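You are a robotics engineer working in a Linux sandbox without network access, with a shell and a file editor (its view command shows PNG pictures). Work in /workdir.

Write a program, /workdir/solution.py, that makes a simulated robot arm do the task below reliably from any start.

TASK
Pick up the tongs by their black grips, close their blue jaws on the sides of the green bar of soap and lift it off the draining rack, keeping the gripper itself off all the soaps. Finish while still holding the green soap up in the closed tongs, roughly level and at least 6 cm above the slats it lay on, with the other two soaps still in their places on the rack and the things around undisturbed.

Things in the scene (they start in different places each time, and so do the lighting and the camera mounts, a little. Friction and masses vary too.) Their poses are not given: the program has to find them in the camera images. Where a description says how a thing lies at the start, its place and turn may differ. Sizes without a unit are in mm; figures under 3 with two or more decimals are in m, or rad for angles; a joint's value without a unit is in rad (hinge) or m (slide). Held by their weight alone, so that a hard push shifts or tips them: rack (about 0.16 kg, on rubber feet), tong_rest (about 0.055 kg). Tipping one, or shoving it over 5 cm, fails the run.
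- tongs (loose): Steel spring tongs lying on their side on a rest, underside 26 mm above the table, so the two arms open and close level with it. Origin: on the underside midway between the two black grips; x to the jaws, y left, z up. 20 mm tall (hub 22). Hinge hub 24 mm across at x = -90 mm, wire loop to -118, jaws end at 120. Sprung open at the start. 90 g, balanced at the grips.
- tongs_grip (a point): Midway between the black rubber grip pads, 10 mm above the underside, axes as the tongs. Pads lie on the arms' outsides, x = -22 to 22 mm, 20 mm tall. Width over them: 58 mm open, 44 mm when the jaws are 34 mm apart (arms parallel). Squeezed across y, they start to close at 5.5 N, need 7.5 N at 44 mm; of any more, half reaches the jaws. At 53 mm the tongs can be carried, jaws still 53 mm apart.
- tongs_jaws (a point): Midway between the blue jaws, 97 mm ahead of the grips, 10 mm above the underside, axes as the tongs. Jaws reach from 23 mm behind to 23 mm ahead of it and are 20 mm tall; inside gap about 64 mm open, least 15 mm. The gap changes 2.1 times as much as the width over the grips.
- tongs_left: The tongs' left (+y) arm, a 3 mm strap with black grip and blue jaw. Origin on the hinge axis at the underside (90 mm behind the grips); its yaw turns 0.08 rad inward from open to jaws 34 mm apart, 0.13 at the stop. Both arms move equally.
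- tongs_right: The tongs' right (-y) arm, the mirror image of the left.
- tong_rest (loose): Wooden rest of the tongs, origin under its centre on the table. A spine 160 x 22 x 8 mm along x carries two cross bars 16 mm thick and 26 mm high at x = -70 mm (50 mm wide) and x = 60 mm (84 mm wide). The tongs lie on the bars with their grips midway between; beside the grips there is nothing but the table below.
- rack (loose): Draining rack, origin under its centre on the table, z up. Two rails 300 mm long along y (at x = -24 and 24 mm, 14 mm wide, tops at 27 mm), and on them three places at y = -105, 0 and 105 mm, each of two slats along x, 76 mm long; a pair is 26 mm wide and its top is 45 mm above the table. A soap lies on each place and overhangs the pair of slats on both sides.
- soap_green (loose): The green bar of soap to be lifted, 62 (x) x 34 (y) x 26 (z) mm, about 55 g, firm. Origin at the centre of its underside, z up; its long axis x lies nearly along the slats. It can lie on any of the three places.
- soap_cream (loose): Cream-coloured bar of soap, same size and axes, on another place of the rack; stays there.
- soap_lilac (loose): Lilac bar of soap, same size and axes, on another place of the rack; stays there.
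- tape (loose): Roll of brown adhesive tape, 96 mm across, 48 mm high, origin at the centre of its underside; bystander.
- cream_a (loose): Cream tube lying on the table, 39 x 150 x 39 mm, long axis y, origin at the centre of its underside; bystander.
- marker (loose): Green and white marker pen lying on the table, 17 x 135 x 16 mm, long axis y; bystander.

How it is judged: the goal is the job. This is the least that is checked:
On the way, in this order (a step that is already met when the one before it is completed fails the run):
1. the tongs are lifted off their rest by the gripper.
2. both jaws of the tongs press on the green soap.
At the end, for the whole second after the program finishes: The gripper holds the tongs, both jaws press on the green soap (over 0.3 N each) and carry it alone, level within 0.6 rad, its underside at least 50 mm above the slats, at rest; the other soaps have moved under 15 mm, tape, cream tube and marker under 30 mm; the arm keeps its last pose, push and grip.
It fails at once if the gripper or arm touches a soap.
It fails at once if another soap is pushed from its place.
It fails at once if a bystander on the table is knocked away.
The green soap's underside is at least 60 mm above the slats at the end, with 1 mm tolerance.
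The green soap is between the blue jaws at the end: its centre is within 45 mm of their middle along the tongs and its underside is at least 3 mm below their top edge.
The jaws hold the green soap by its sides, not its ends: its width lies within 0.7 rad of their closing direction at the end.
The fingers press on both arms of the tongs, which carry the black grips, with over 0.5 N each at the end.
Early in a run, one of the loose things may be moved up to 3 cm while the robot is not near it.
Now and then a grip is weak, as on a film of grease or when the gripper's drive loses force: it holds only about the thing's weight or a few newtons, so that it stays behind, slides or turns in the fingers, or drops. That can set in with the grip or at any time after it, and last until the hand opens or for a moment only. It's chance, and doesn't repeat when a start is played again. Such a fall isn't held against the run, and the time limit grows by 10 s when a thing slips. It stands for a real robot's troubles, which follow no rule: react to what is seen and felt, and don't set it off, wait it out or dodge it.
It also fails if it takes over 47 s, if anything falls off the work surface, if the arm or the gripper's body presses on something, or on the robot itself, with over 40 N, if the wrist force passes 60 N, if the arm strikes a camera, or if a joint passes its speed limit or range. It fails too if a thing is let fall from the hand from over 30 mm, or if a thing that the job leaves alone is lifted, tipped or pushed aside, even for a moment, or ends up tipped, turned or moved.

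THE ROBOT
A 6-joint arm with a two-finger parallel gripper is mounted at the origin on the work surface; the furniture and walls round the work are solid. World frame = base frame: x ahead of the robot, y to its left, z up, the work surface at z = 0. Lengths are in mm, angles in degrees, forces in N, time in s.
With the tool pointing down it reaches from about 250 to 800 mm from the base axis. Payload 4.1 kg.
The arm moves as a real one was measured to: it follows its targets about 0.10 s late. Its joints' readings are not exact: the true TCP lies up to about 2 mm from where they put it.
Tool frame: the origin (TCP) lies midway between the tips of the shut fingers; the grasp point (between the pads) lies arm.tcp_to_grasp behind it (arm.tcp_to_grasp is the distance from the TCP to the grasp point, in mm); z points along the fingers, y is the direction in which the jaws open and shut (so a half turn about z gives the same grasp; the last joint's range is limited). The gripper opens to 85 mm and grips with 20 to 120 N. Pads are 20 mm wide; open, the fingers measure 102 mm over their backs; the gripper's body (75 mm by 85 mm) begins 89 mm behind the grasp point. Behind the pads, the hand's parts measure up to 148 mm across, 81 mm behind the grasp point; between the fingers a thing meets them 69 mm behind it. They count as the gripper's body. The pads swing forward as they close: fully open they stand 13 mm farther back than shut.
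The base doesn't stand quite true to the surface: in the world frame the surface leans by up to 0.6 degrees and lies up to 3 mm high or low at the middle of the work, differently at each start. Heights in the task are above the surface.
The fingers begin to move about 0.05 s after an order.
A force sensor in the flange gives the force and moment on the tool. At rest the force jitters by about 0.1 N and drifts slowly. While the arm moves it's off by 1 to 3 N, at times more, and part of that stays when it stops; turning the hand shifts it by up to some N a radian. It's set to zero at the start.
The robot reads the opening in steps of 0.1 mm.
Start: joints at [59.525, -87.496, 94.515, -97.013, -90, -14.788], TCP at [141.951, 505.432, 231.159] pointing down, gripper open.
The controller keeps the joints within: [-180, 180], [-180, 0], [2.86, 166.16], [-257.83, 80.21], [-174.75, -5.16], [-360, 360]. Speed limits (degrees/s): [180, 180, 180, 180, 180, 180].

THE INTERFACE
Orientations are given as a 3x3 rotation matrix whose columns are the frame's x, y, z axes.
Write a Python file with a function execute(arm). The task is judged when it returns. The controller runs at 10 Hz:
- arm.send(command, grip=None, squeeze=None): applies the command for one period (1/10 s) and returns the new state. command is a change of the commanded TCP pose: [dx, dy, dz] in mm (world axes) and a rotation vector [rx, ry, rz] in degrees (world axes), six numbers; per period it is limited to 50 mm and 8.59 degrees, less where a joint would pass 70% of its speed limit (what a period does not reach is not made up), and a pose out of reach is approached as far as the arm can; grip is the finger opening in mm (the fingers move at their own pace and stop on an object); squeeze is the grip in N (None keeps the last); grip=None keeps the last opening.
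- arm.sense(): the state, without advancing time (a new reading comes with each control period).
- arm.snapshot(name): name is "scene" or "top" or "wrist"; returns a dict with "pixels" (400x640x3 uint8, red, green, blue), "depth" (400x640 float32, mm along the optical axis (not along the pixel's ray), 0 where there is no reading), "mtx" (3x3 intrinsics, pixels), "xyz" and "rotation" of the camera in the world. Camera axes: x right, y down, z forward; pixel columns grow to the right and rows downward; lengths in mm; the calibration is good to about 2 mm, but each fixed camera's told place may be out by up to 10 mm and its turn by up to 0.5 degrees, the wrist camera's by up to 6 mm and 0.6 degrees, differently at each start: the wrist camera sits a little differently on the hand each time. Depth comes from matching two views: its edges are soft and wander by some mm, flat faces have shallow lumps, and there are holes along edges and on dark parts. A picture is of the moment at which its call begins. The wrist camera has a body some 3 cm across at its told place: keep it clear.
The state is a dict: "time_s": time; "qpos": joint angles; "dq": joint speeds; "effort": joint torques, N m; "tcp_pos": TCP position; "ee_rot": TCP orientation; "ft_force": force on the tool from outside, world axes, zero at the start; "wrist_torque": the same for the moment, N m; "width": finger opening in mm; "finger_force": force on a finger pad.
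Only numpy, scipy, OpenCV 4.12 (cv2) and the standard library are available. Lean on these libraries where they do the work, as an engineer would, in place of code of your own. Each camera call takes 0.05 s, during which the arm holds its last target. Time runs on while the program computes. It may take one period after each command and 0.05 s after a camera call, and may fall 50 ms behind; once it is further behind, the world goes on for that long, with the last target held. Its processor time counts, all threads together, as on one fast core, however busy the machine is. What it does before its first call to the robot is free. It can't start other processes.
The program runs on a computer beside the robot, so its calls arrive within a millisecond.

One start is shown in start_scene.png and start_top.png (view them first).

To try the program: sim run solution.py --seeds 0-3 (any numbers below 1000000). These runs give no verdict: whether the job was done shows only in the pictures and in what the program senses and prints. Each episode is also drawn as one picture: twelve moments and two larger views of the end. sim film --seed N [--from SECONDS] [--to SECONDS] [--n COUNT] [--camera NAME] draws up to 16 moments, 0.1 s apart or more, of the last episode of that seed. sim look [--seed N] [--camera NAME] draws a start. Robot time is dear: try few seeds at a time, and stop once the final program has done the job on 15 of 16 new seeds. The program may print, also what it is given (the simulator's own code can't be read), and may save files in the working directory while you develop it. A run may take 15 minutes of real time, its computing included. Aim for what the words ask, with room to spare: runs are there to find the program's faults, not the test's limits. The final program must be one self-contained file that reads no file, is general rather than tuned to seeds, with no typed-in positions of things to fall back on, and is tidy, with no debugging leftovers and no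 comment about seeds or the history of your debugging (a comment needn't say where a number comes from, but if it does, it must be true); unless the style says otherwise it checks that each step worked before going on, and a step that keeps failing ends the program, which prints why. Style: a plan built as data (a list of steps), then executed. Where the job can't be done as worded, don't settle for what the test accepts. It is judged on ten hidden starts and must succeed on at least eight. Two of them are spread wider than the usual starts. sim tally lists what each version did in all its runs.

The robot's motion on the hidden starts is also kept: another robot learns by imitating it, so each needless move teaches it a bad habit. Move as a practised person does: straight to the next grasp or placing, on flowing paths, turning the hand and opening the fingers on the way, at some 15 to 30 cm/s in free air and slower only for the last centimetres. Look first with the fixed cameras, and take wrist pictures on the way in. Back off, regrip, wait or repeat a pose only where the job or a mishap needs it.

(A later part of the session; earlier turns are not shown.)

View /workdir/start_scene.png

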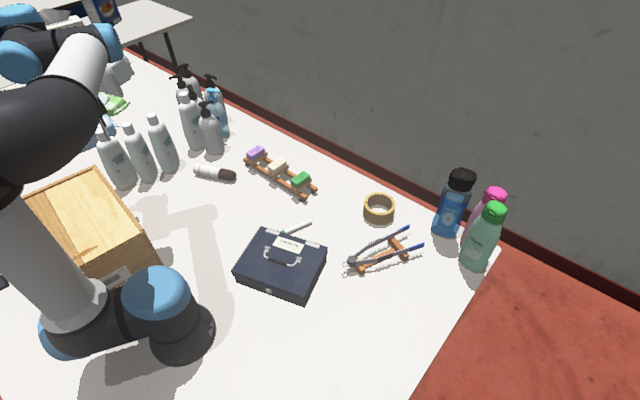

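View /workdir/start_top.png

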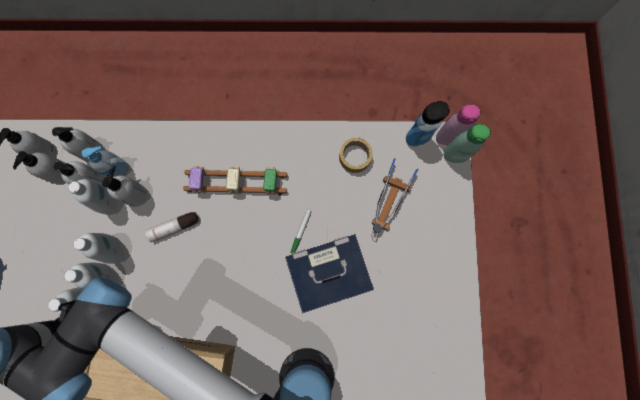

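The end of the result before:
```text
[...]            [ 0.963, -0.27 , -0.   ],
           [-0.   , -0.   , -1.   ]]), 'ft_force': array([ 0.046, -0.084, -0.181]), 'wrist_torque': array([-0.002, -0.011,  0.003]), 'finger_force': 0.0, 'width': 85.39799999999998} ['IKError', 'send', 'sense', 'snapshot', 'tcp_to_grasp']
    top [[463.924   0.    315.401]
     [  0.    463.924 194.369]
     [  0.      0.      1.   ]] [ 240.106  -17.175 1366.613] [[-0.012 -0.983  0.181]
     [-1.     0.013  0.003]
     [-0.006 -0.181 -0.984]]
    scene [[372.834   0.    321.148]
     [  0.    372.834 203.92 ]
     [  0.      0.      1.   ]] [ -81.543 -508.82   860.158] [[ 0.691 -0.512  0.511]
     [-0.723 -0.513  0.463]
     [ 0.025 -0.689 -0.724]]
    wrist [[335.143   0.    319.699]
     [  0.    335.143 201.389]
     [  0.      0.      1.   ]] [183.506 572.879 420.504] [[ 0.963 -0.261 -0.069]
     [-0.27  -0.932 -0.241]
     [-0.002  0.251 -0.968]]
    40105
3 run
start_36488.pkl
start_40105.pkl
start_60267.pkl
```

```bash
cd /workdir; cat > dev/v.py <<'E'
import pickle,numpy as np,cv2
np.set_printoptions(precision=2,suppress=True,linewidth=200)
def cloud(s):
    K=s['mtx'];v,u=np.mgrid[:400,:640];d=s['depth']
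    P=np.stack([(u-K[0,2])/K[0,0]*d,(v-K[1,2])/K[1,1]*d,d],-1)
    return P@s['rotation'].T+s['xyz']
E
cat > dev/a.py <<'E'
from v import *
d=pickle.load(open('data/start_60267.pkl','rb'))
rows=[]
for n in ('top','scene','wrist'):
    s=d[n];P=cloud(s);z=P[...,2]
    c=cv2.applyColorMap(np.clip((z+20)*255/280,0,255).astype('u1'),cv2.COLORMAP_TURBO);c[s['depth']==0]=0
    rows.append(np.hstack([s['pixels'][...,::-1],c]))
t=rows[0]
rows.append(np.hstack([cv2.resize(t[100:240,190:420],(640,400),interpolation=0),cv2.resize(t[100:240,830:1060],(640,400),interpolation=0)]))
cv2.imwrite('pics/m.png',np.vstack(rows))
R=d['s']['ee_rot'];print(R.T@(d['wrist']['xyz']-d['s']['tcp_pos']),R.T@d['wrist']['rotation'])
P=np.vstack([cloud(d[n])[d[n]['depth']>0] for n in ('top',)])
print('     ',' '.join('%4d'%y for y in range(720,-640,-40)))
for x in range(800,100,-40):
    print('%4d:'%x,' '.join('%4d'%(P[(abs(P[:,0]-x)<20)&(abs(P[:,1]-y)<20),2].max(initial=-99)) for y in range(720,-640,-40)))
E
python3 dev/a.py
```

View /workdir/pics/m.png

```text
[  76.15   21.77 -189.36] [[ 0.   -0.97 -0.25]
 [ 1.    0.   -0.  ]
 [ 0.   -0.25  0.97]]
       720  680  640  600  560  520  480  440  400  360  320  280  240  200  160  120   80   40    0  -40  -80 -120 -160 -200 -240 -280 -320 -360 -400 -440 -480 -520 -560 -600
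 800:  -99  -99  -99  -99  -99  -99  -99  -99  -99  -99  -99  -99  -99  -99  -99  -99  -99  -99  -99  -99  -99  -99  -99  -99  -99  -99  -99  -99  -99  -28  -32  -38  -99  -99
 760:  -99  -64  -99  -34  -77  -99  -53  -41  -49  -99  -47  -99  -99  -99  -65  -42  -99  -50  -46  -99  -54  -99  -99  -99  -62  -70  -46  -99   59   94   91  -99  -99  -99
 720:   29    8   11    5    6   10    9   13   10   10    6   11   10    9    9    6    6    7    5    6   11    8    3    4    5   54  201  199  196  186  -99  -99  -47  -99
 680:   40   20  119   10   12   11    9   11   12   11   12   12   12    9    7   12   42   50    7   28   45   43   11    7    5  228  236  226  230  217  -99  -67  -86  -99
 640:  143  201  207  105   14    9   13   12   12   16   24   40   23   64   72   30   78   75    5   43   36   43   27    9    9  224  233   15  233  234  180   12  -99  -99
 600:  146  152  167  187  191   12   12    7   18   12   37   76   76   68   82   33   77   72   15   43   46   48   20    8   23    9    9    5  234  232  125  -99  -99  -99
 560:  203  179  204  195  196  142   12   15   11   16   26   76   75   30   77   13   10   15   12   12   11   10   32   33   32   10    9    6    4    4    1  -99  -99  -99
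 520:  153  150  207  204  178  204  147   11    9   14   14    7    9   10   10   11    9   11    9    6   10    9   25   35   26    9   13   10    9    6    0  -99  -99  -99
 480:   31   45  172  223  220  205  159   11   15   14   13   11    9   11   14   12   10   21    9    6   11   18   26   26    9    8   10   10   10   10    0  -99  -99  -99
 440:   14   13   35  184  180   13   24   40   45   48   44   18   11   12   11   10    9   20   14   10    8   27   46   22   14   11    9    7   10    6    0  -99  -99  -99
 400:   15   20   46   45   39   12   40   48   49   46   45   16   15   13   14   10   12   23   14   10   26   24   50   12   14   12   10   11   10    9    5  -99  -99  -99
 360:   18   52   76  194  221  149   17   17   19   16   13   12   12   11   11   10   17   35   67   72   74   73   16   11   13   11    9   11    9    9    4  -99  -99  -99
 320:   15   28   47  192  222  175   16   17   16   11   16   11   12   10   12   14   74   78   76   77   77   75   72   11   10   15   10    9   12   11    8  -99  -99  -99
 280:   31   42  -99  223  226  152   14   12   11   14   15   15   13   14   14   14   70   76   76   72   77   73   76   12   10   12   11   11   13   15    6  -86  -99  -99
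 240:   28   68  140  217  222  214  250  330  559  582  580   14   14   14   14   14   14   77   78   77   79   74   71   15   10   12   11   10    7   12    3  -99  -99  -99
 200:   45   93  203  251  263  386  421  489  578  583  586  580   15   18   16   12   12   73   75   76   72   72   25   12   15   17   10   11   11   13    7  -99  -99  -99
 160:   52  290  166  190  481  579  601  572  582  583  592  594  597  590   14   14   11   66   64   29   14   14   11    9   14   14   10    8   12   11    4  -99  -99  -99
 120:  -99  -99  -99  -99  -99  561  601  581  583  579  586  595  601  603  604  593   12   12   18   16   15   11   10   12   13   11   13    9   13   10    4  -99  -99  -99
```

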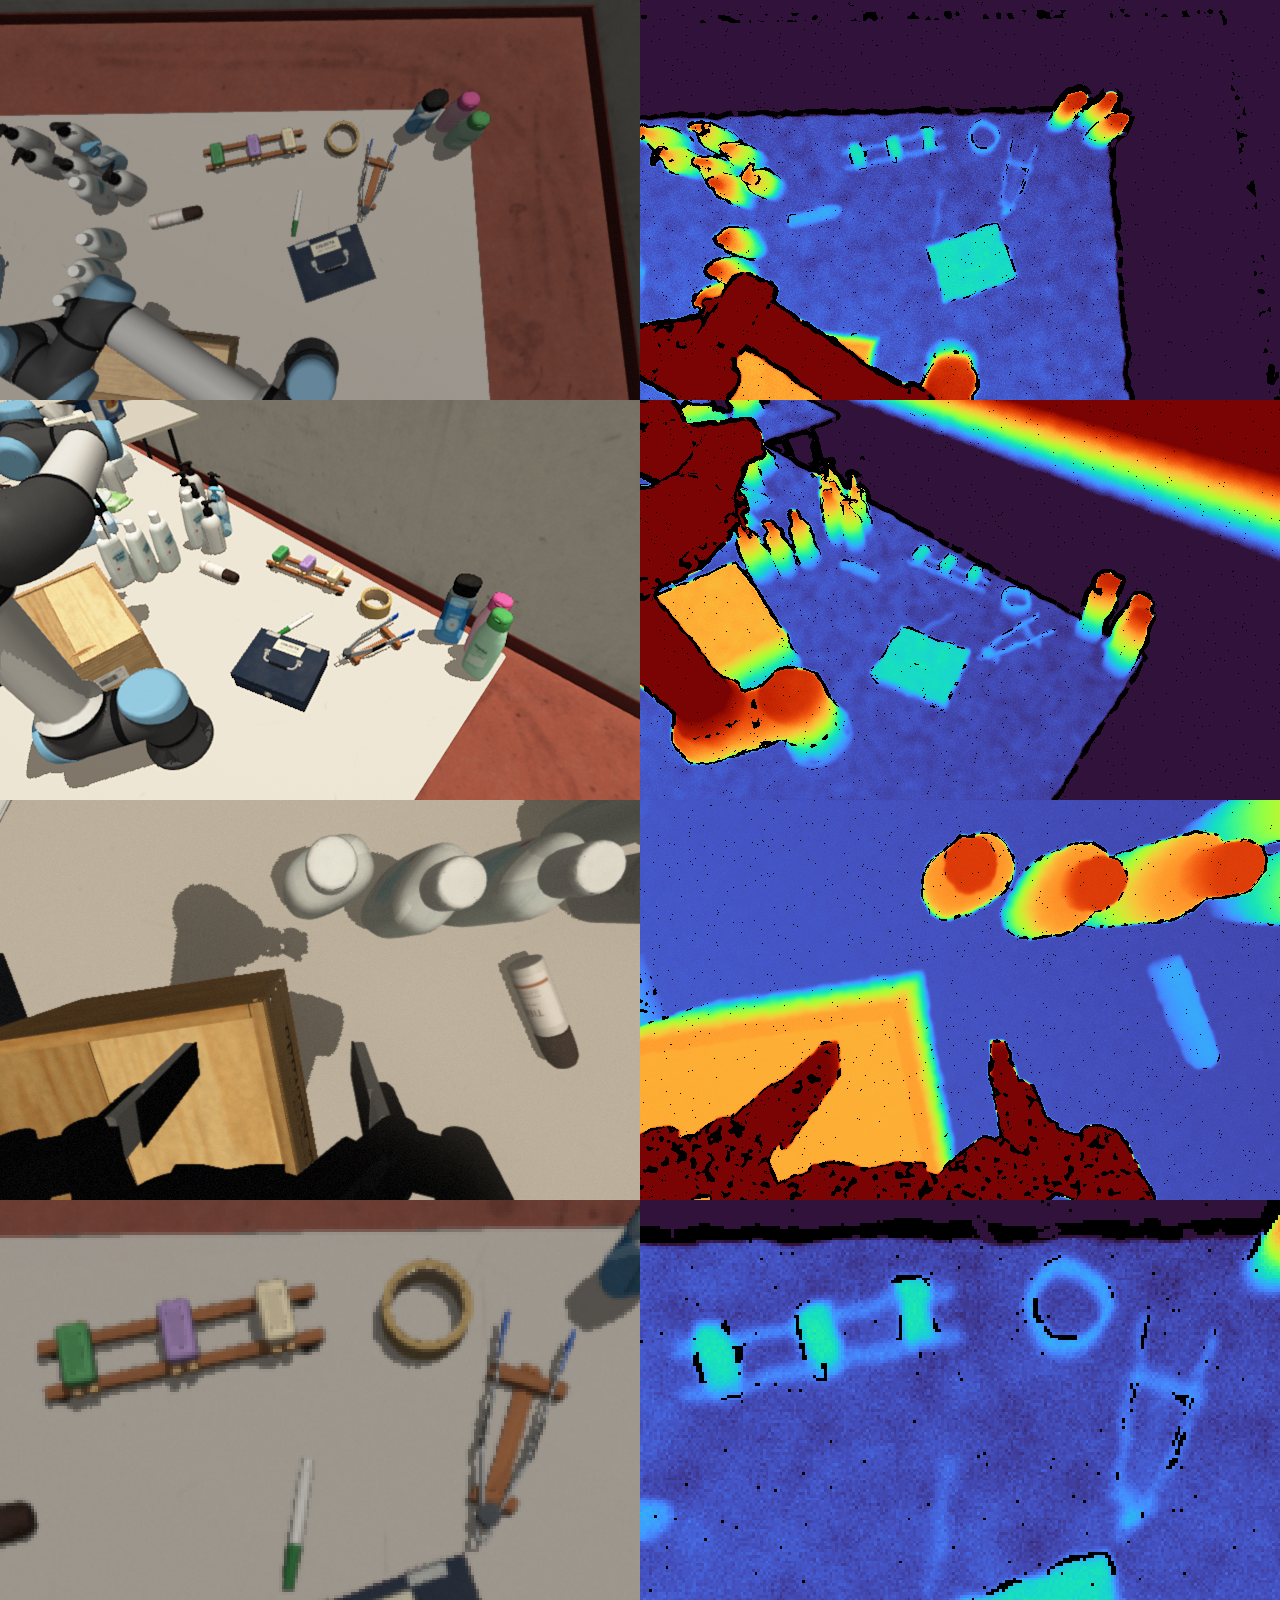

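```bash
cd /workdir; cat > dev/a.py <<'E'
from v import *
import glob
rows=[]
for f in sorted(glob.glob('data/start_*.pkl')):
    d=pickle.load(open(f,'rb'));s=d['wrist'];R=d['s']['ee_rot'];p=d['s']['tcp_pos']
    im=cv2.resize(np.clip((s['pixels'][220:360,120:440,::-1]/255.)**.5*255,0,255).astype('u1'),None,fx=4,fy=4,interpolation=0)
    for x in(-10,10):
      for y in(-42.7,42.7):
        for z in (-13,-50):
          c=s['rotation'].T@(p+R@[x,y,z]-s['xyz']);u=(s['mtx']@c/c[2])[:2]
          cv2.circle(im,tuple(((u+.5-[120,220])*4).astype(int).tolist()),3,(0,0,255),-1)
    P=(cloud(s)-p)@R
    for sg in(-1,1):
        m=(s['depth']>0)&(P[...,2]<10)&(P[...,2]>-45)&(P[...,1]*sg>0)&(abs(P[...,0])<30)&(abs(P[...,1])<70)&(s['pixels'].max(2)<90)
        print(f,sg,m.sum(),np.percentile(P[m],[1,50,99],axis=0).T.ravel())
    rows.append(im)
cv2.imwrite('pics/m.png',np.vstack(rows))
rows=[]
for i in range(1,9):
    I=cv2.imread(f'pics/look_{i}.png')[100:260,320:480];f=I.astype(float)
    b=(f[...,0]-f[...,2])/(f[...,0]+f[...,2]+20)
    rows.append(cv2.resize(np.hstack([I,np.repeat(np.clip(b*600,0,255).astype('u1')[...,None],3,2)]),None,fx=2,fy=2,interpolation=0))
cv2.imwrite('pics/m2.png',np.vstack([np.hstack(rows[i:i+2]) for i in range(0,8,2)]))
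E
python3 dev/a.py
```

View /workdir/pics/m.png

View /workdir/pics/m2.png

```text
data/start_36488.pkl -1 815 [-25.22  -3.08   7.21 -54.4  -41.8  -40.8  -44.55 -31.49  -0.53]
data/start_36488.pkl 1 252 [-28.35  -4.23   6.96  43.37  44.53  66.07 -44.59 -33.16   5.2 ]
data/start_40105.pkl -1 907 [-21.6    3.04  11.11 -58.1  -43.24 -42.06 -44.65 -31.87  -2.92]
data/start_40105.pkl 1 541 [-18.6    7.71  11.02  42.93  44.59  64.23 -44.73 -32.09   3.02]
data/start_60267.pkl -1 1051 [-22.2    1.47   8.71 -58.02 -47.02 -45.94 -44.71 -31.82  -4.56]
data/start_60267.pkl 1 472 [-21.99   7.51   9.15  38.79  40.91  60.76 -44.66 -32.57   1.55]
```

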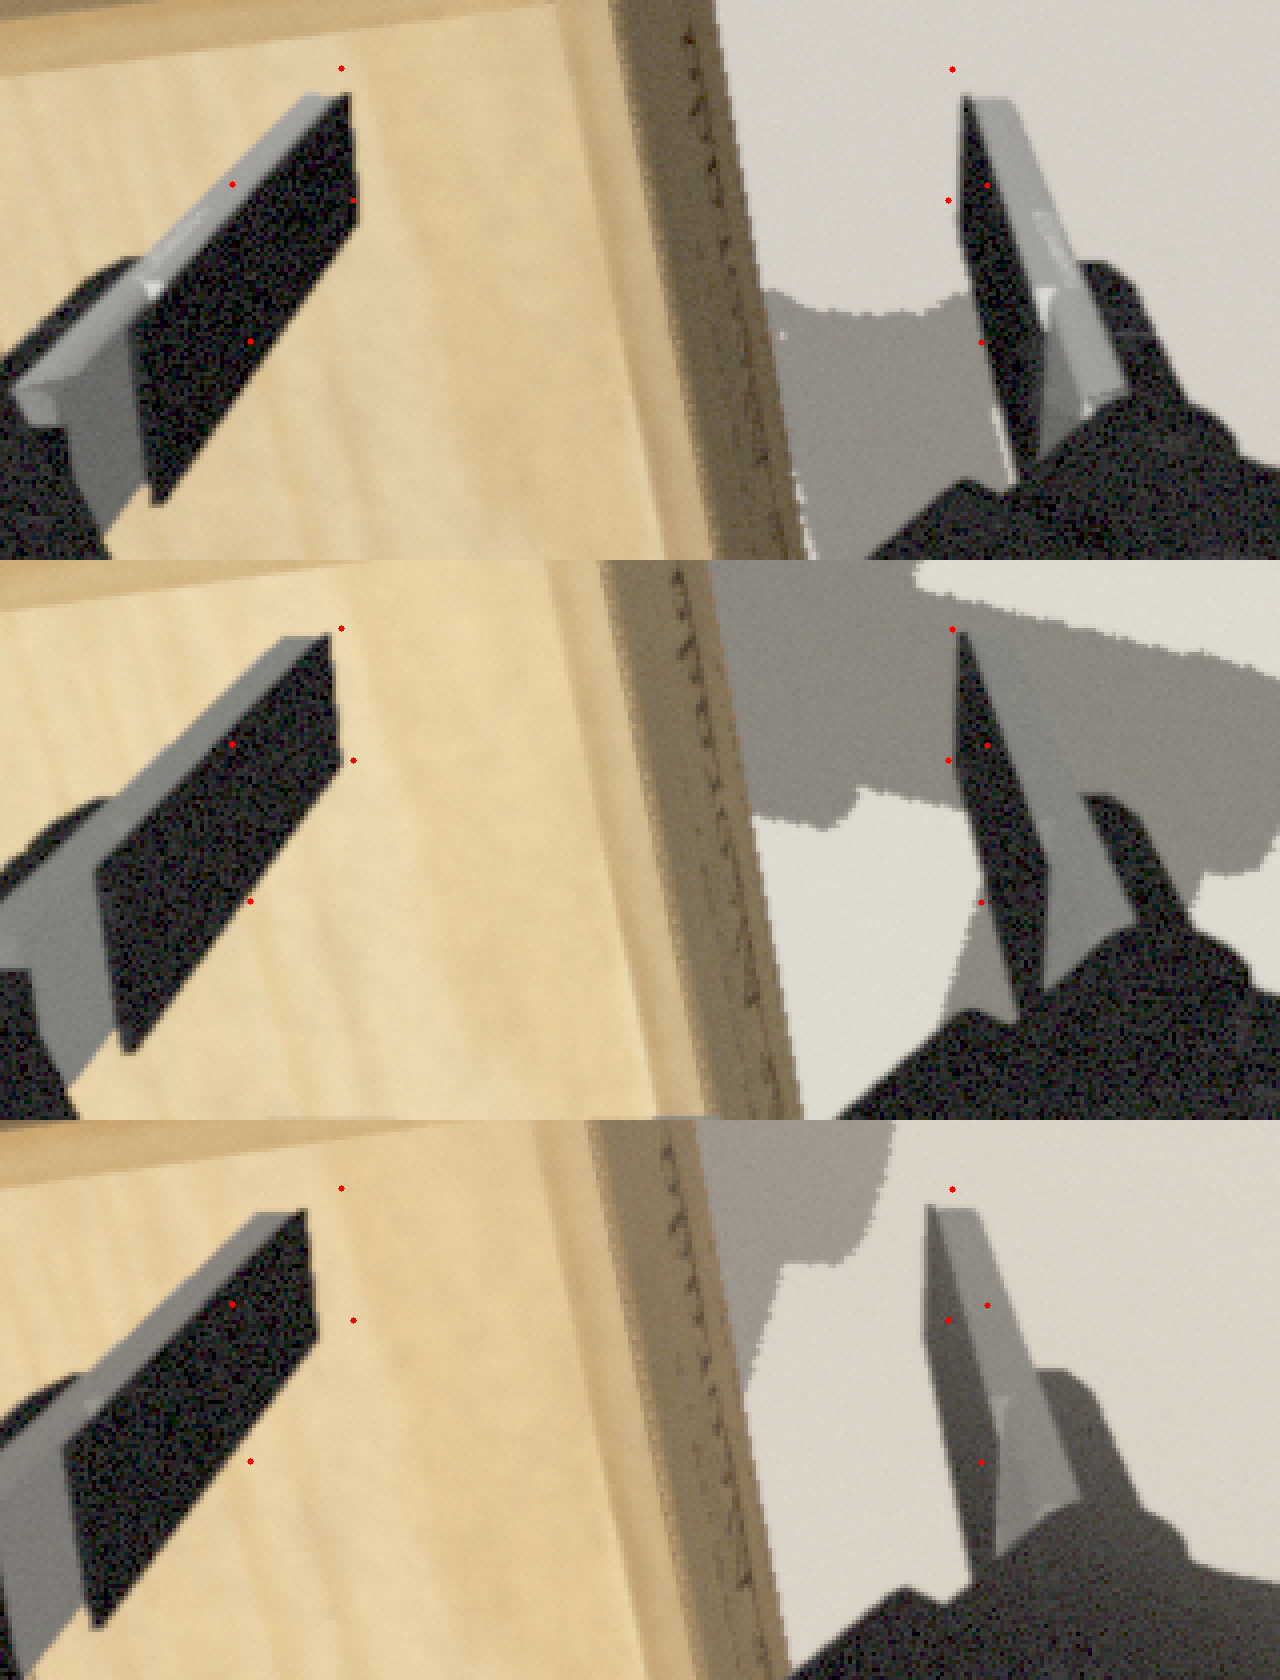

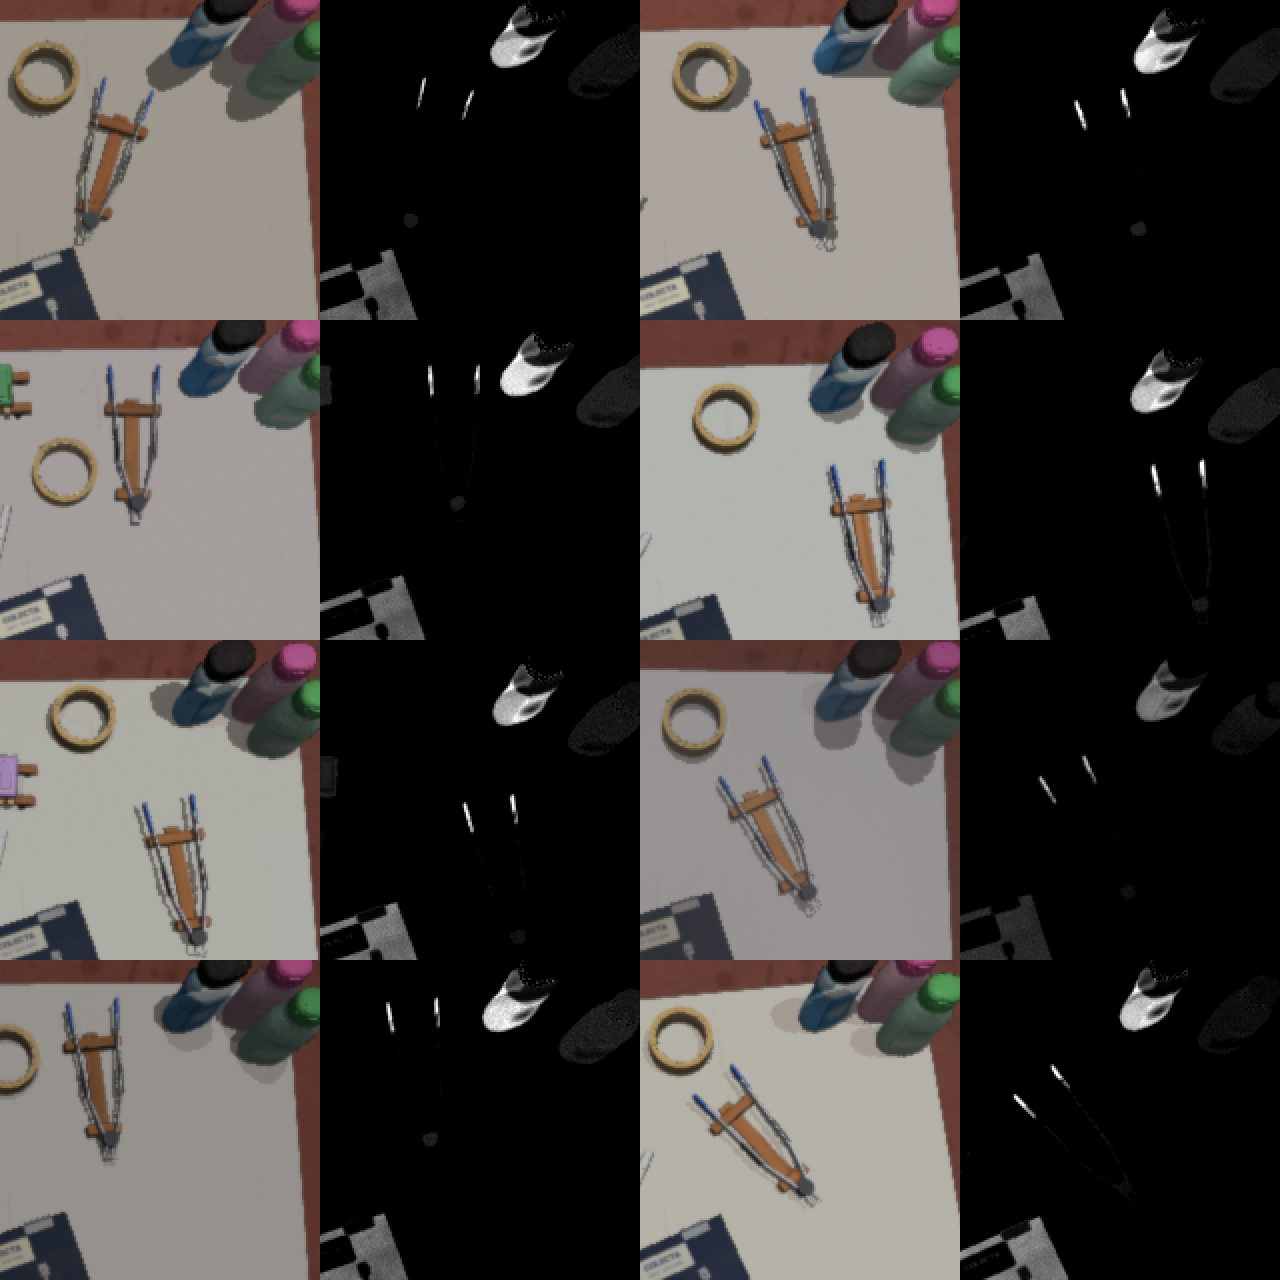

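```bash
cd /workdir; cat > dev/probe1.py <<'E'
import pickle,numpy as np,cv2
from scipy.spatial.transform import Rotation as Ro
np.set_printoptions(precision=2,suppress=True,linewidth=200)
def cloud(s):
    K=s['mtx'];v,u=np.mgrid[:400,:640];d=s['depth']
    return np.stack([(u-K[0,2])/K[0,0]*d,(v-K[1,2])/K[1,1]*d,d],-1)@s['rotation'].T+s['xyz']
def atz(s,u,v,z):
    r=np.c_[u,v,np.ones(len(u))]@np.linalg.inv(s['mtx']).T@s['rotation'].T
    return s['xyz']+r*((z-s['xyz'][2])/r[:,2:])
def Rt(yaw,pitch=0): return Ro.from_euler('ZY',[yaw,pitch]).as_matrix()@np.diag([1,-1,-1])
def execute(arm):
    log=[];t=arm.snapshot('top');log.append(('top',t,arm.sense()));log.append(('wrist',arm.snapshot('wrist'),arm.sense()))
    f=t['pixels'].astype('f4');b=np.clip((f[...,2]-f[...,0])/(f[...,2]+f[...,0]+20),0,1);P=cloud(t)
    n,l,st,c=cv2.connectedComponentsWithStats((b>.1).astype('u1'));J=[]
    for i in range(1,n):
        if 8<st[i,4]<60 and 10<st[i,3]<20: J.append(atz(t,c[i,:1],c[i,1:],40)[0])
    a,b=[(a,b) for a in J for b in J if 58<np.linalg.norm(a-b)<80 and a[1]>b[1] and a[1]<100][0]
    yaw=np.arctan2(a[1]-b[1],a[0]-b[0])-np.pi/2;g=(a+b)/2-97*np.array([np.cos(yaw),np.sin(yaw),0])
    m=(f[...,1]>1.25*f[...,0])&(f[...,1]>1.2*f[...,2])&(abs(P[...,2]-70)<15)&(P[...,1]>-200)&(P[...,1]<450)
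    v,u=np.nonzero(m);Q=atz(t,u,v,71)[:,:2];sp=Q.mean(0);e=np.linalg.eigh(np.cov(Q.T))[1][:,1];sy=np.arctan(e[1]/e[0]);print(g,yaw,sp,sy)
    s=arm.sense();cur=[s['tcp_pos'].copy(),s['ee_rot'].copy()]
    def go(p,R,n,snap=(),pr=False,**k):
        dp=np.array(p)-cur[0];dr=Ro.from_matrix(R@cur[1].T).as_rotvec(degrees=True)
        w=np.diff((1-np.cos(np.linspace(0,np.pi,n+1)))/2)
        for i,x in enumerate(w):
            s=arm.send(np.r_[dp*x,dr*x],**k)
            if pr:print('%.2f'%s['time_s'],s['tcp_pos'],s['ft_force'],s['wrist_torque']*1000,'%.1f %.1f'%(s['width'],s['finger_force']))
            if i+1 in snap: log.append(('wrist',arm.snapshot('wrist'),s))
        cur[:]=np.array(p,float),R
    R=Rt(yaw)
    go([g[0],g[1],150],R,35,(22,25,28,35))
    go([g[0],g[1],17],R,12,(4,6,12),True)
    go(cur[0],R,8,(8,),True,grip=53,squeeze=20)
    go([g[0],g[1],120],R,10,(3,10),True)
    q=sp-97*np.array([np.cos(sy),np.sin(sy)])
    go([*q,120],Rt(sy),20,(12,15,20),True)
    go([*q,100],Rt(sy,.17),6,(6,),True)
    go([*q,61],Rt(sy,.17),8,(8,),True)
    go(cur[0],cur[1],8,(8,),True,grip=30,squeeze=35)
    go([*q,150],cur[1],10,(10,),True)
    go(cur[0],cur[1],3,(),True)
    log.append(('top',arm.snapshot('top'),arm.sense()));log.append(('scene',arm.snapshot('scene'),arm.sense()))
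    pickle.dump(log,open('/workdir/data/p1.pkl','wb'))
E
sim run dev/probe1.py --seeds 2; cat > dev/a.py <<'E'
from v import *
L=pickle.load(open('data/p1.pkl','rb'))[2:]
I=[l[1]['pixels'][...,::-1] for l in L];I+=[I[0]*0]*2
cv2.imwrite('pics/m.png',np.vstack([np.hstack(I[i:i+3]) for i in range(0,len(L),3)]))
E
python3 dev/a.py
```

View /workdir/pics/m.png

```text
seed 2: stopped at 2.07 s: the arm or the gripper's body pressed on something with over 40 N (arm upper on wine_crate_c10) (2.07 s)
  peaks (forces smoothed over 0.04 s; joint_speed as a share of its limit): {'wrist_N': 0.81, 'joint_speed': 0.35}
  printed:
    [ 513.58 -261.05   40.  ] 0.25528136745226293 [584.94 202.52] -0.17310638924509855
seed 2 drawn, picture: /workdir/pics/film_4_2.png
1 run
Traceback (most recent call last):
  File "/workdir/dev/a.py", line 2, in <module>
    L=pickle.load(open('data/p1.pkl','rb'))[2:]
                  ~~~~^^^^^^^^^^^^^^^^^^^^
FileNotFoundError: [Errno 2] No such file or directory: 'data/p1.pkl'
```

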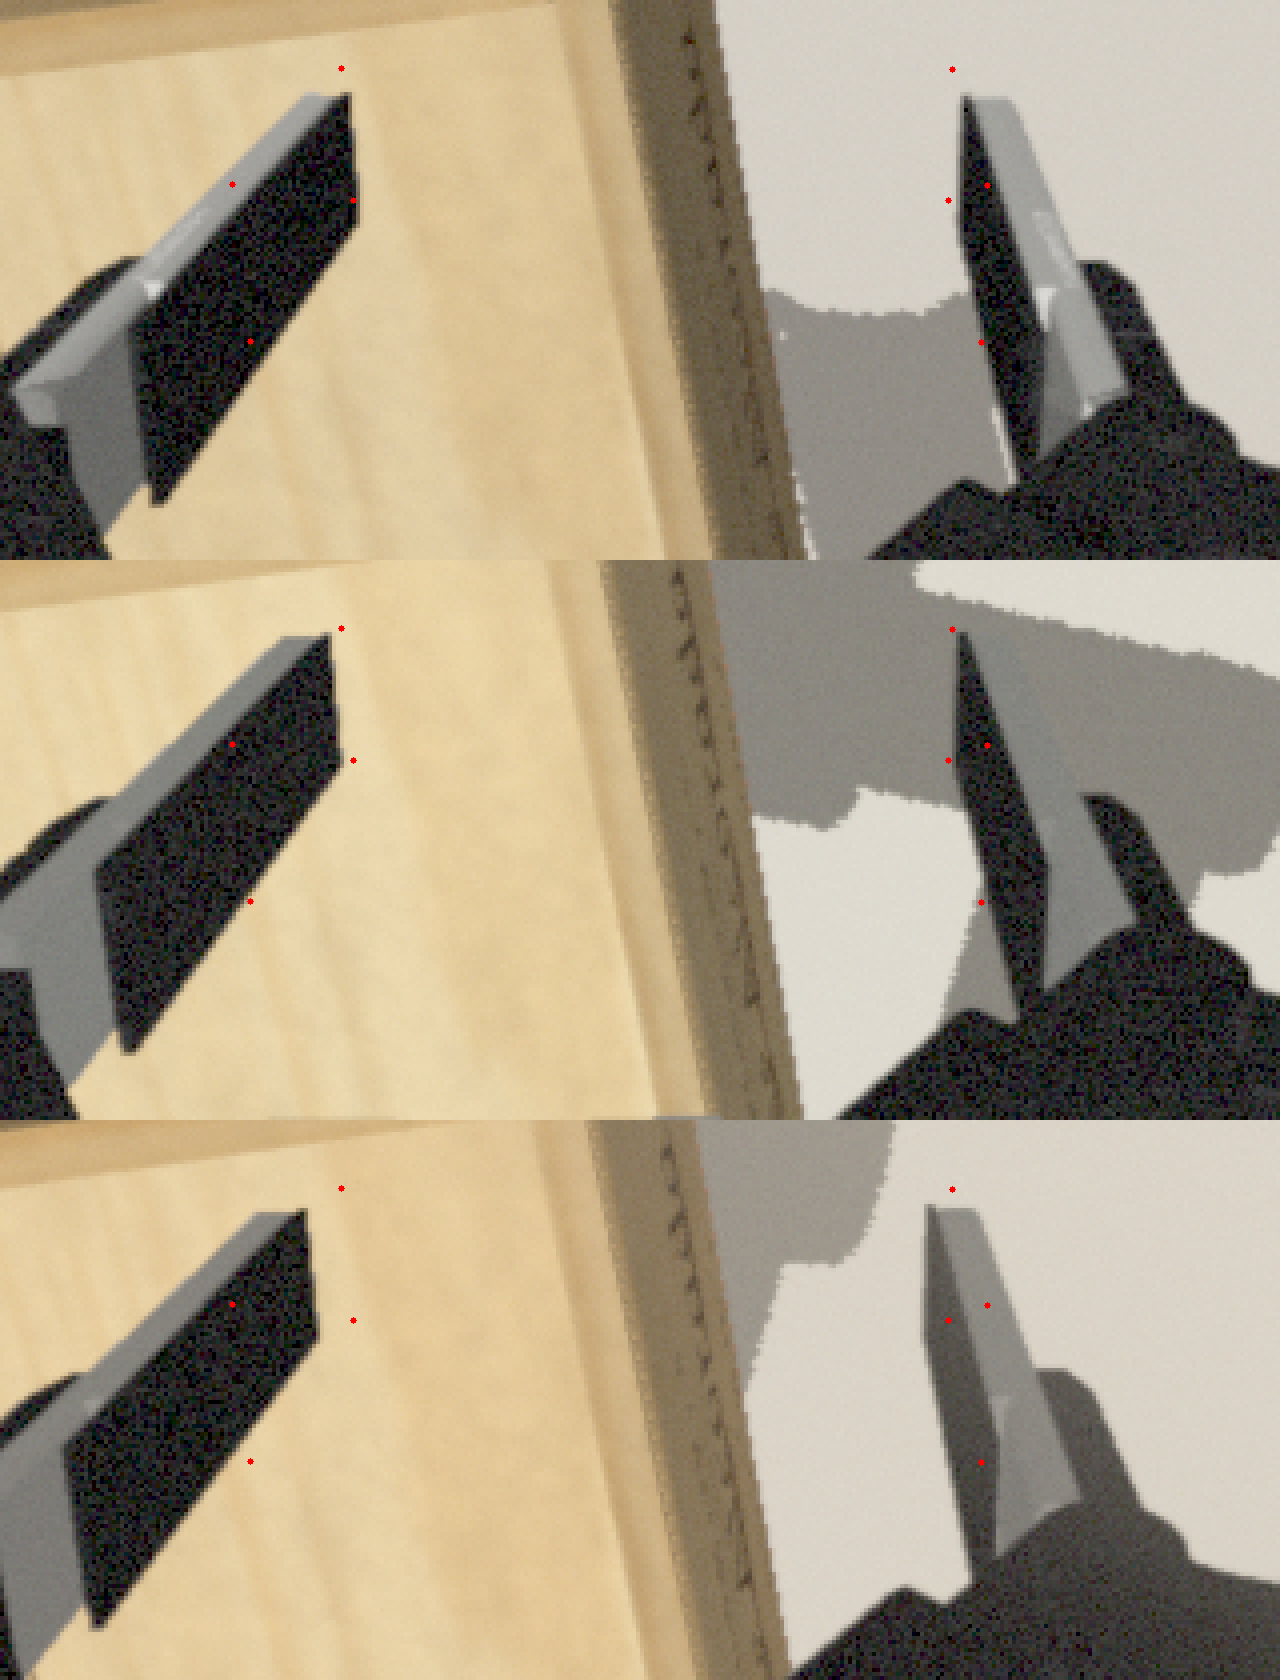

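```bash
cd /workdir; sim film --seed 2 --from 0.5 --to 2.1 --n 6 --camera scene;  sim film --seed 2 --from 0.5 --to 2.1 --n 6 --camera top
```

View /workdir/pics/film_4_2.png

```text
picture: /workdir/pics/part_0_2.png
picture: /workdir/pics/part_1_2.png
```

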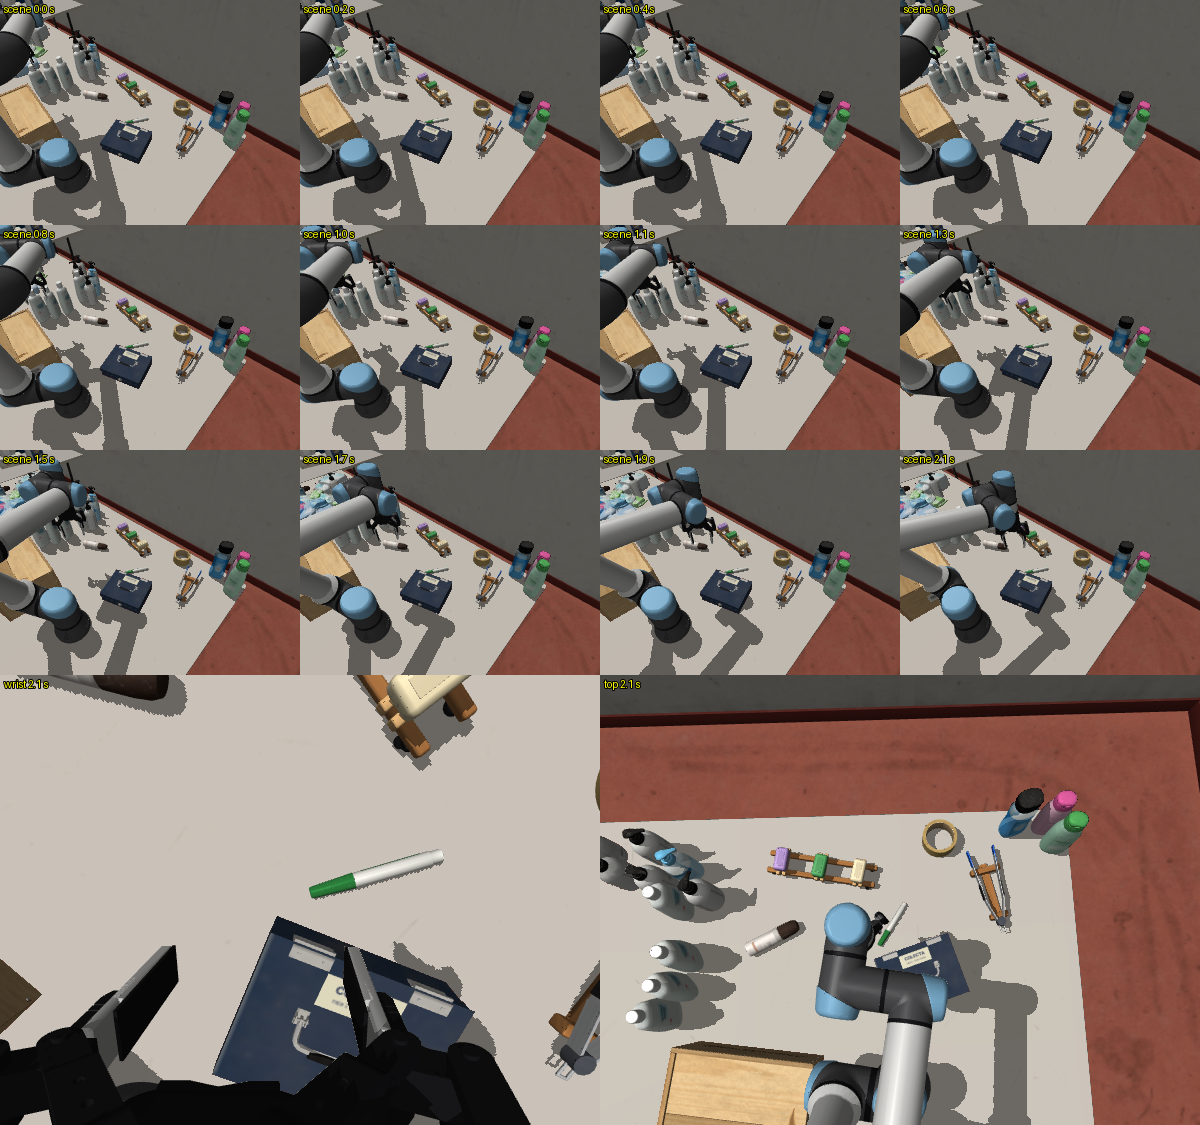

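```bash
cd /workdir; cat > dev/a.py <<'E'
from v import *
import glob
rows=[]
for f in sorted(glob.glob('data/start_*.pkl')):
  d=pickle.load(open(f,'rb'));r=[]
  for n in('top','scene','wrist'):
    s=d[n];P=cloud(s);m=(s['depth']>0)&(P[...,2]>30)&(P[...,2]<300)
    im=np.zeros((600,600,3),'u1');Q=P[m];C=s['pixels'][m][:,::-1]
    for i in np.argsort(Q[:,2]): cv2.circle(im,(int(500-Q[i,1]),int(300-Q[i,0])),1,C[i].tolist(),-1)
    for k in range(0,600,100): im[k]=im[k]//2+60;im[:,k]=im[:,k]//2+60
    cv2.circle(im,(500,300),200,(0,0,255),1)
    r.append(im)
    w=(C[:,2].astype(int)>C[:,0]*1.3)&(Q[:,0]<220)&(Q[:,1]>100)&(Q[:,1]<520);print(n,np.percentile(Q[w],[.5,50,99.5],axis=0).T.ravel())
  rows.append(np.hstack(r))
cv2.imwrite('pics/m.png',np.vstack(rows[:2]))
E
python3 dev/a.py; sim film --seed 2 --from 1.9 --to 2.1 --n 2 --camera scene
```

View /workdir/pics/m.png

View /workdir/pics/part_1_2.png

View /workdir/pics/part_2_2.png

```text
top [-33.76  18.05 107.31 204.08 432.75 517.29  33.81 172.18 249.18]
scene [-70.23   2.51 110.66 192.85 313.07 517.    64.56 170.5  189.38]
wrist [-126.13   58.36  181.46  302.93  474.42  519.63   37.38  169.42  293.37]
top [-42.21   7.46  95.71 193.52 427.05 516.6   37.51 165.73 228.9 ]
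scene [-219.29   13.73  109.03  191.42  307.88  517.62   44.93  157.16  171.57]
wrist [-126.24   57.17  183.5   311.62  474.16  519.57   37.52  164.01  288.5 ]
top [-42.55  13.27  95.68 208.73 429.42 518.44  32.32 175.3  220.52]
scene [-67.6   16.1  117.59 193.72 307.89 517.62  50.11 171.19 185.92]
wrist [-114.01   59.58  179.78  322.15  474.24  519.59   37.67  172.88  291.79]
picture: /workdir/pics/part_2_2.png
```

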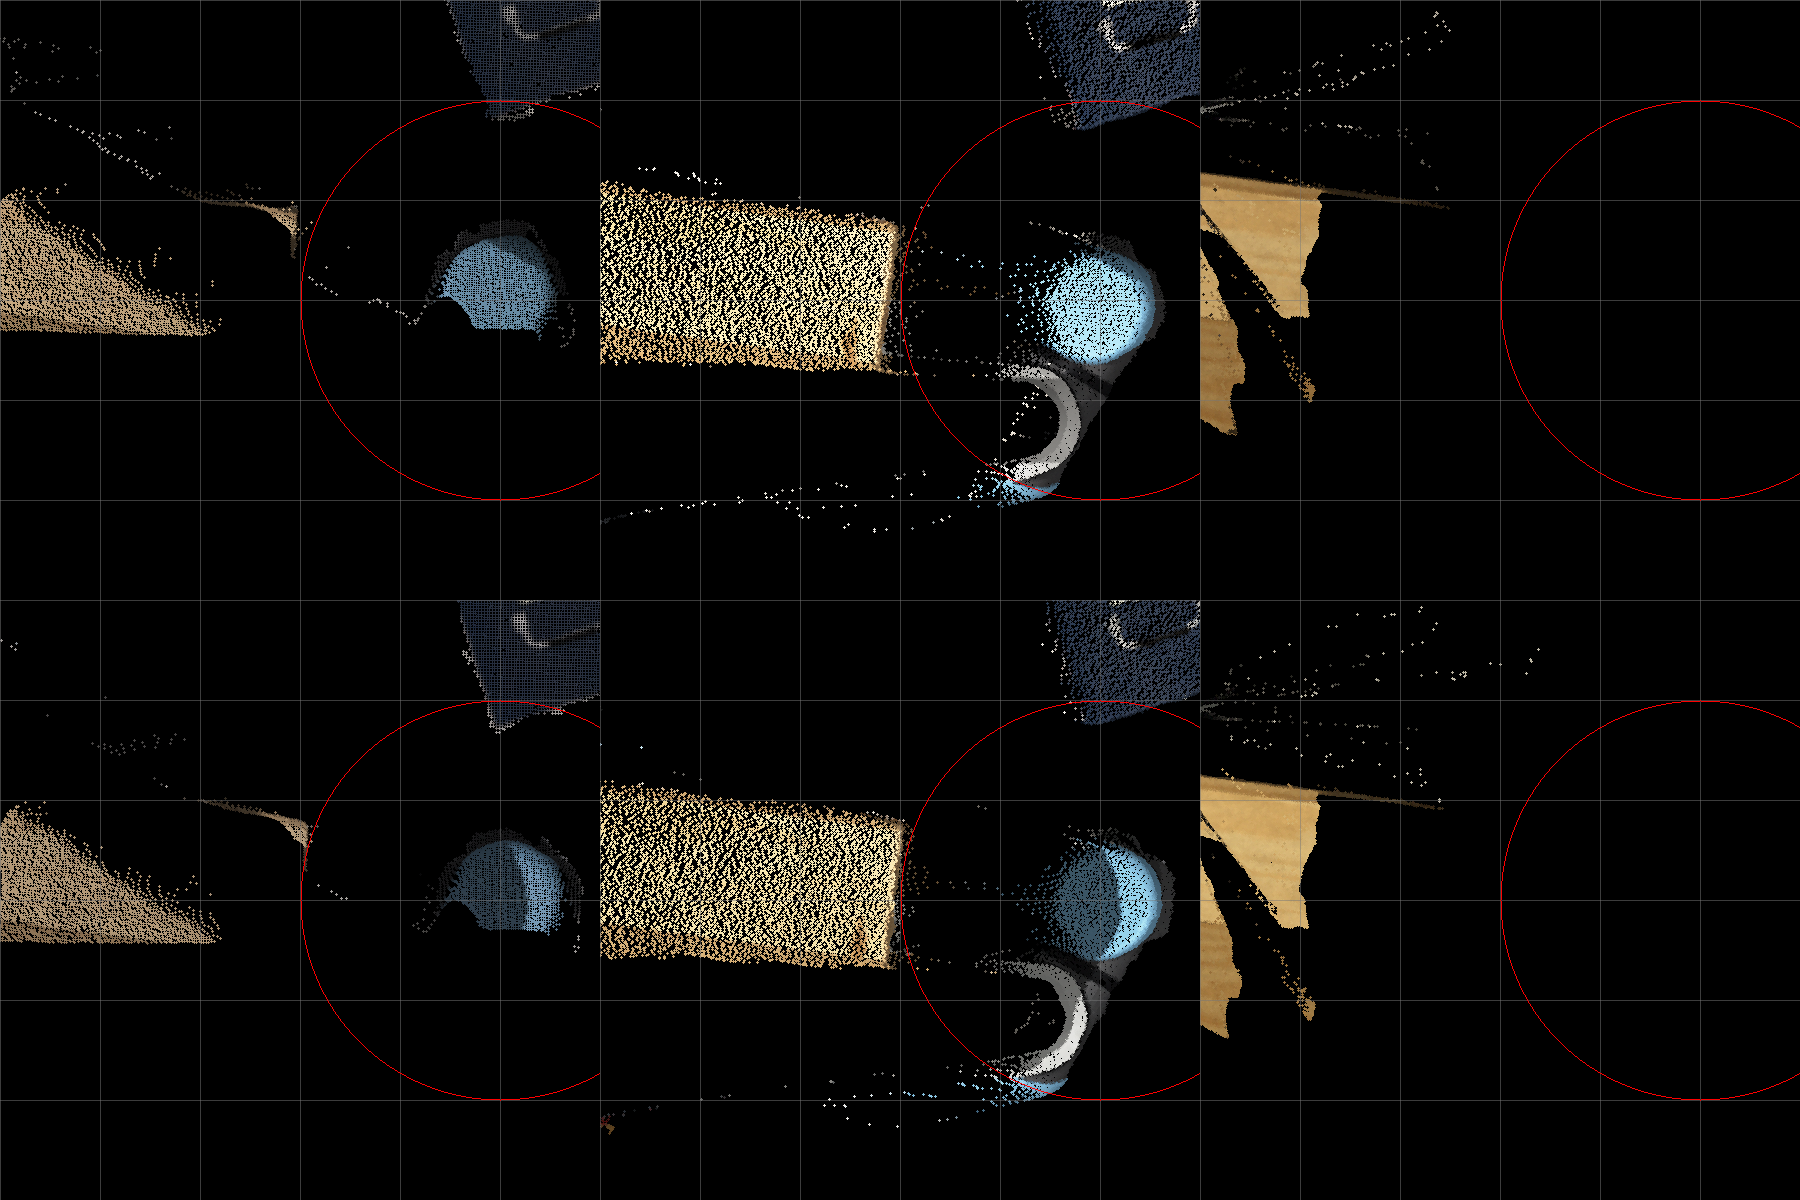

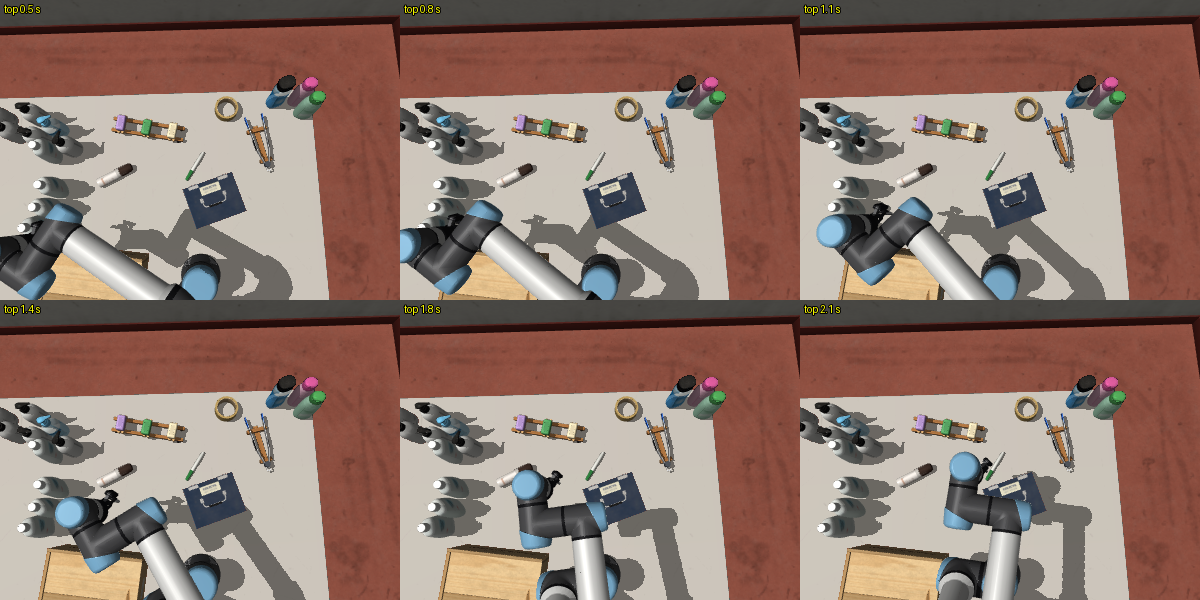

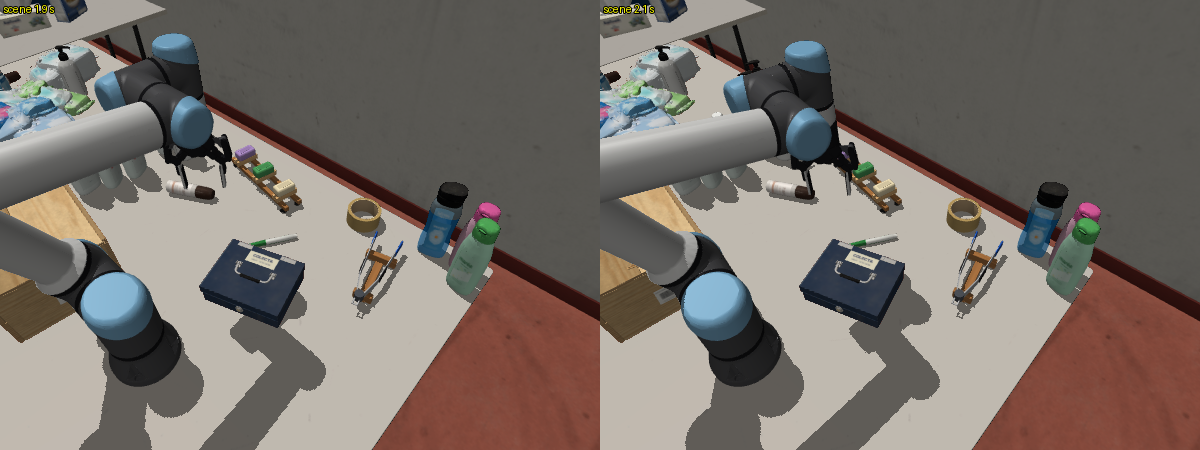

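```bash
cd /workdir; python3 - <<'E'
s=open('dev/probe1.py').read()
s=s.replace("    go([g[0],g[1],150],R,35,(22,25,28,35))\n","""    p0=cur[0].copy();a0=np.arctan2(p0[1],p0[0]);a1=np.arctan2(g[1],g[0]);r0=np.hypot(*p0[:2]);r1=np.hypot(*g[:2])
    for i,w in enumerate((1-np.cos(np.linspace(0,np.pi,46)[1:]))/2):
        a=a0+(a1-a0)*w;r=r0+(r1-r0)*w
        go([r*np.cos(a),r*np.sin(a),231+(150-231)*w],Rt(a0+(yaw-a0)*w),1,(1,) if i in(23,31,35,44) else ())
        s=arm.sense()
        if 20<i<36:print(s['qpos'],s['dq'][0],s['effort'])
""")
open('dev/probe1.py','w').write(s)
E
sim run dev/probe1.py --seeds 2; cat > dev/a.py <<'E'
from v import *
L=pickle.load(open('data/p1.pkl','rb'))[2:]
I=[l[1]['pixels'][...,::-1] for l in L];I+=[I[0]*0]*2
cv2.imwrite('pics/m.png',np.vstack([np.hstack(I[i:i+3]) for i in range(0,len(L),3)]))
E
python3 dev/a.py
```

```text
seed 2: stopped at 2.32 s: the arm or the gripper's body pressed on something with over 40 N (arm upper on wine_crate_c10) (2.32 s)
  peaks (forces smoothed over 0.04 s; joint_speed as a share of its limit): {'wrist_N': 0.39, 'joint_speed': 0.19}
  printed:
    [ 513.58 -261.05   40.  ] 0.25528136745226293 [584.94 202.52] -0.17310638924509855
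    [  14.4   -83.48   95.61 -102.13  -90.    -32.94] -34.083419440794266 [ -1.94 -28.14 -22.55  -2.47   0.01   0.02]
seed 2 drawn, picture: /workdir/pics/film_5_2.png
1 run
Traceback (most recent call last):
  File "/workdir/dev/a.py", line 2, in <module>
    L=pickle.load(open('data/p1.pkl','rb'))[2:]
                  ~~~~^^^^^^^^^^^^^^^^^^^^
FileNotFoundError: [Errno 2] No such file or directory: 'data/p1.pkl'
```

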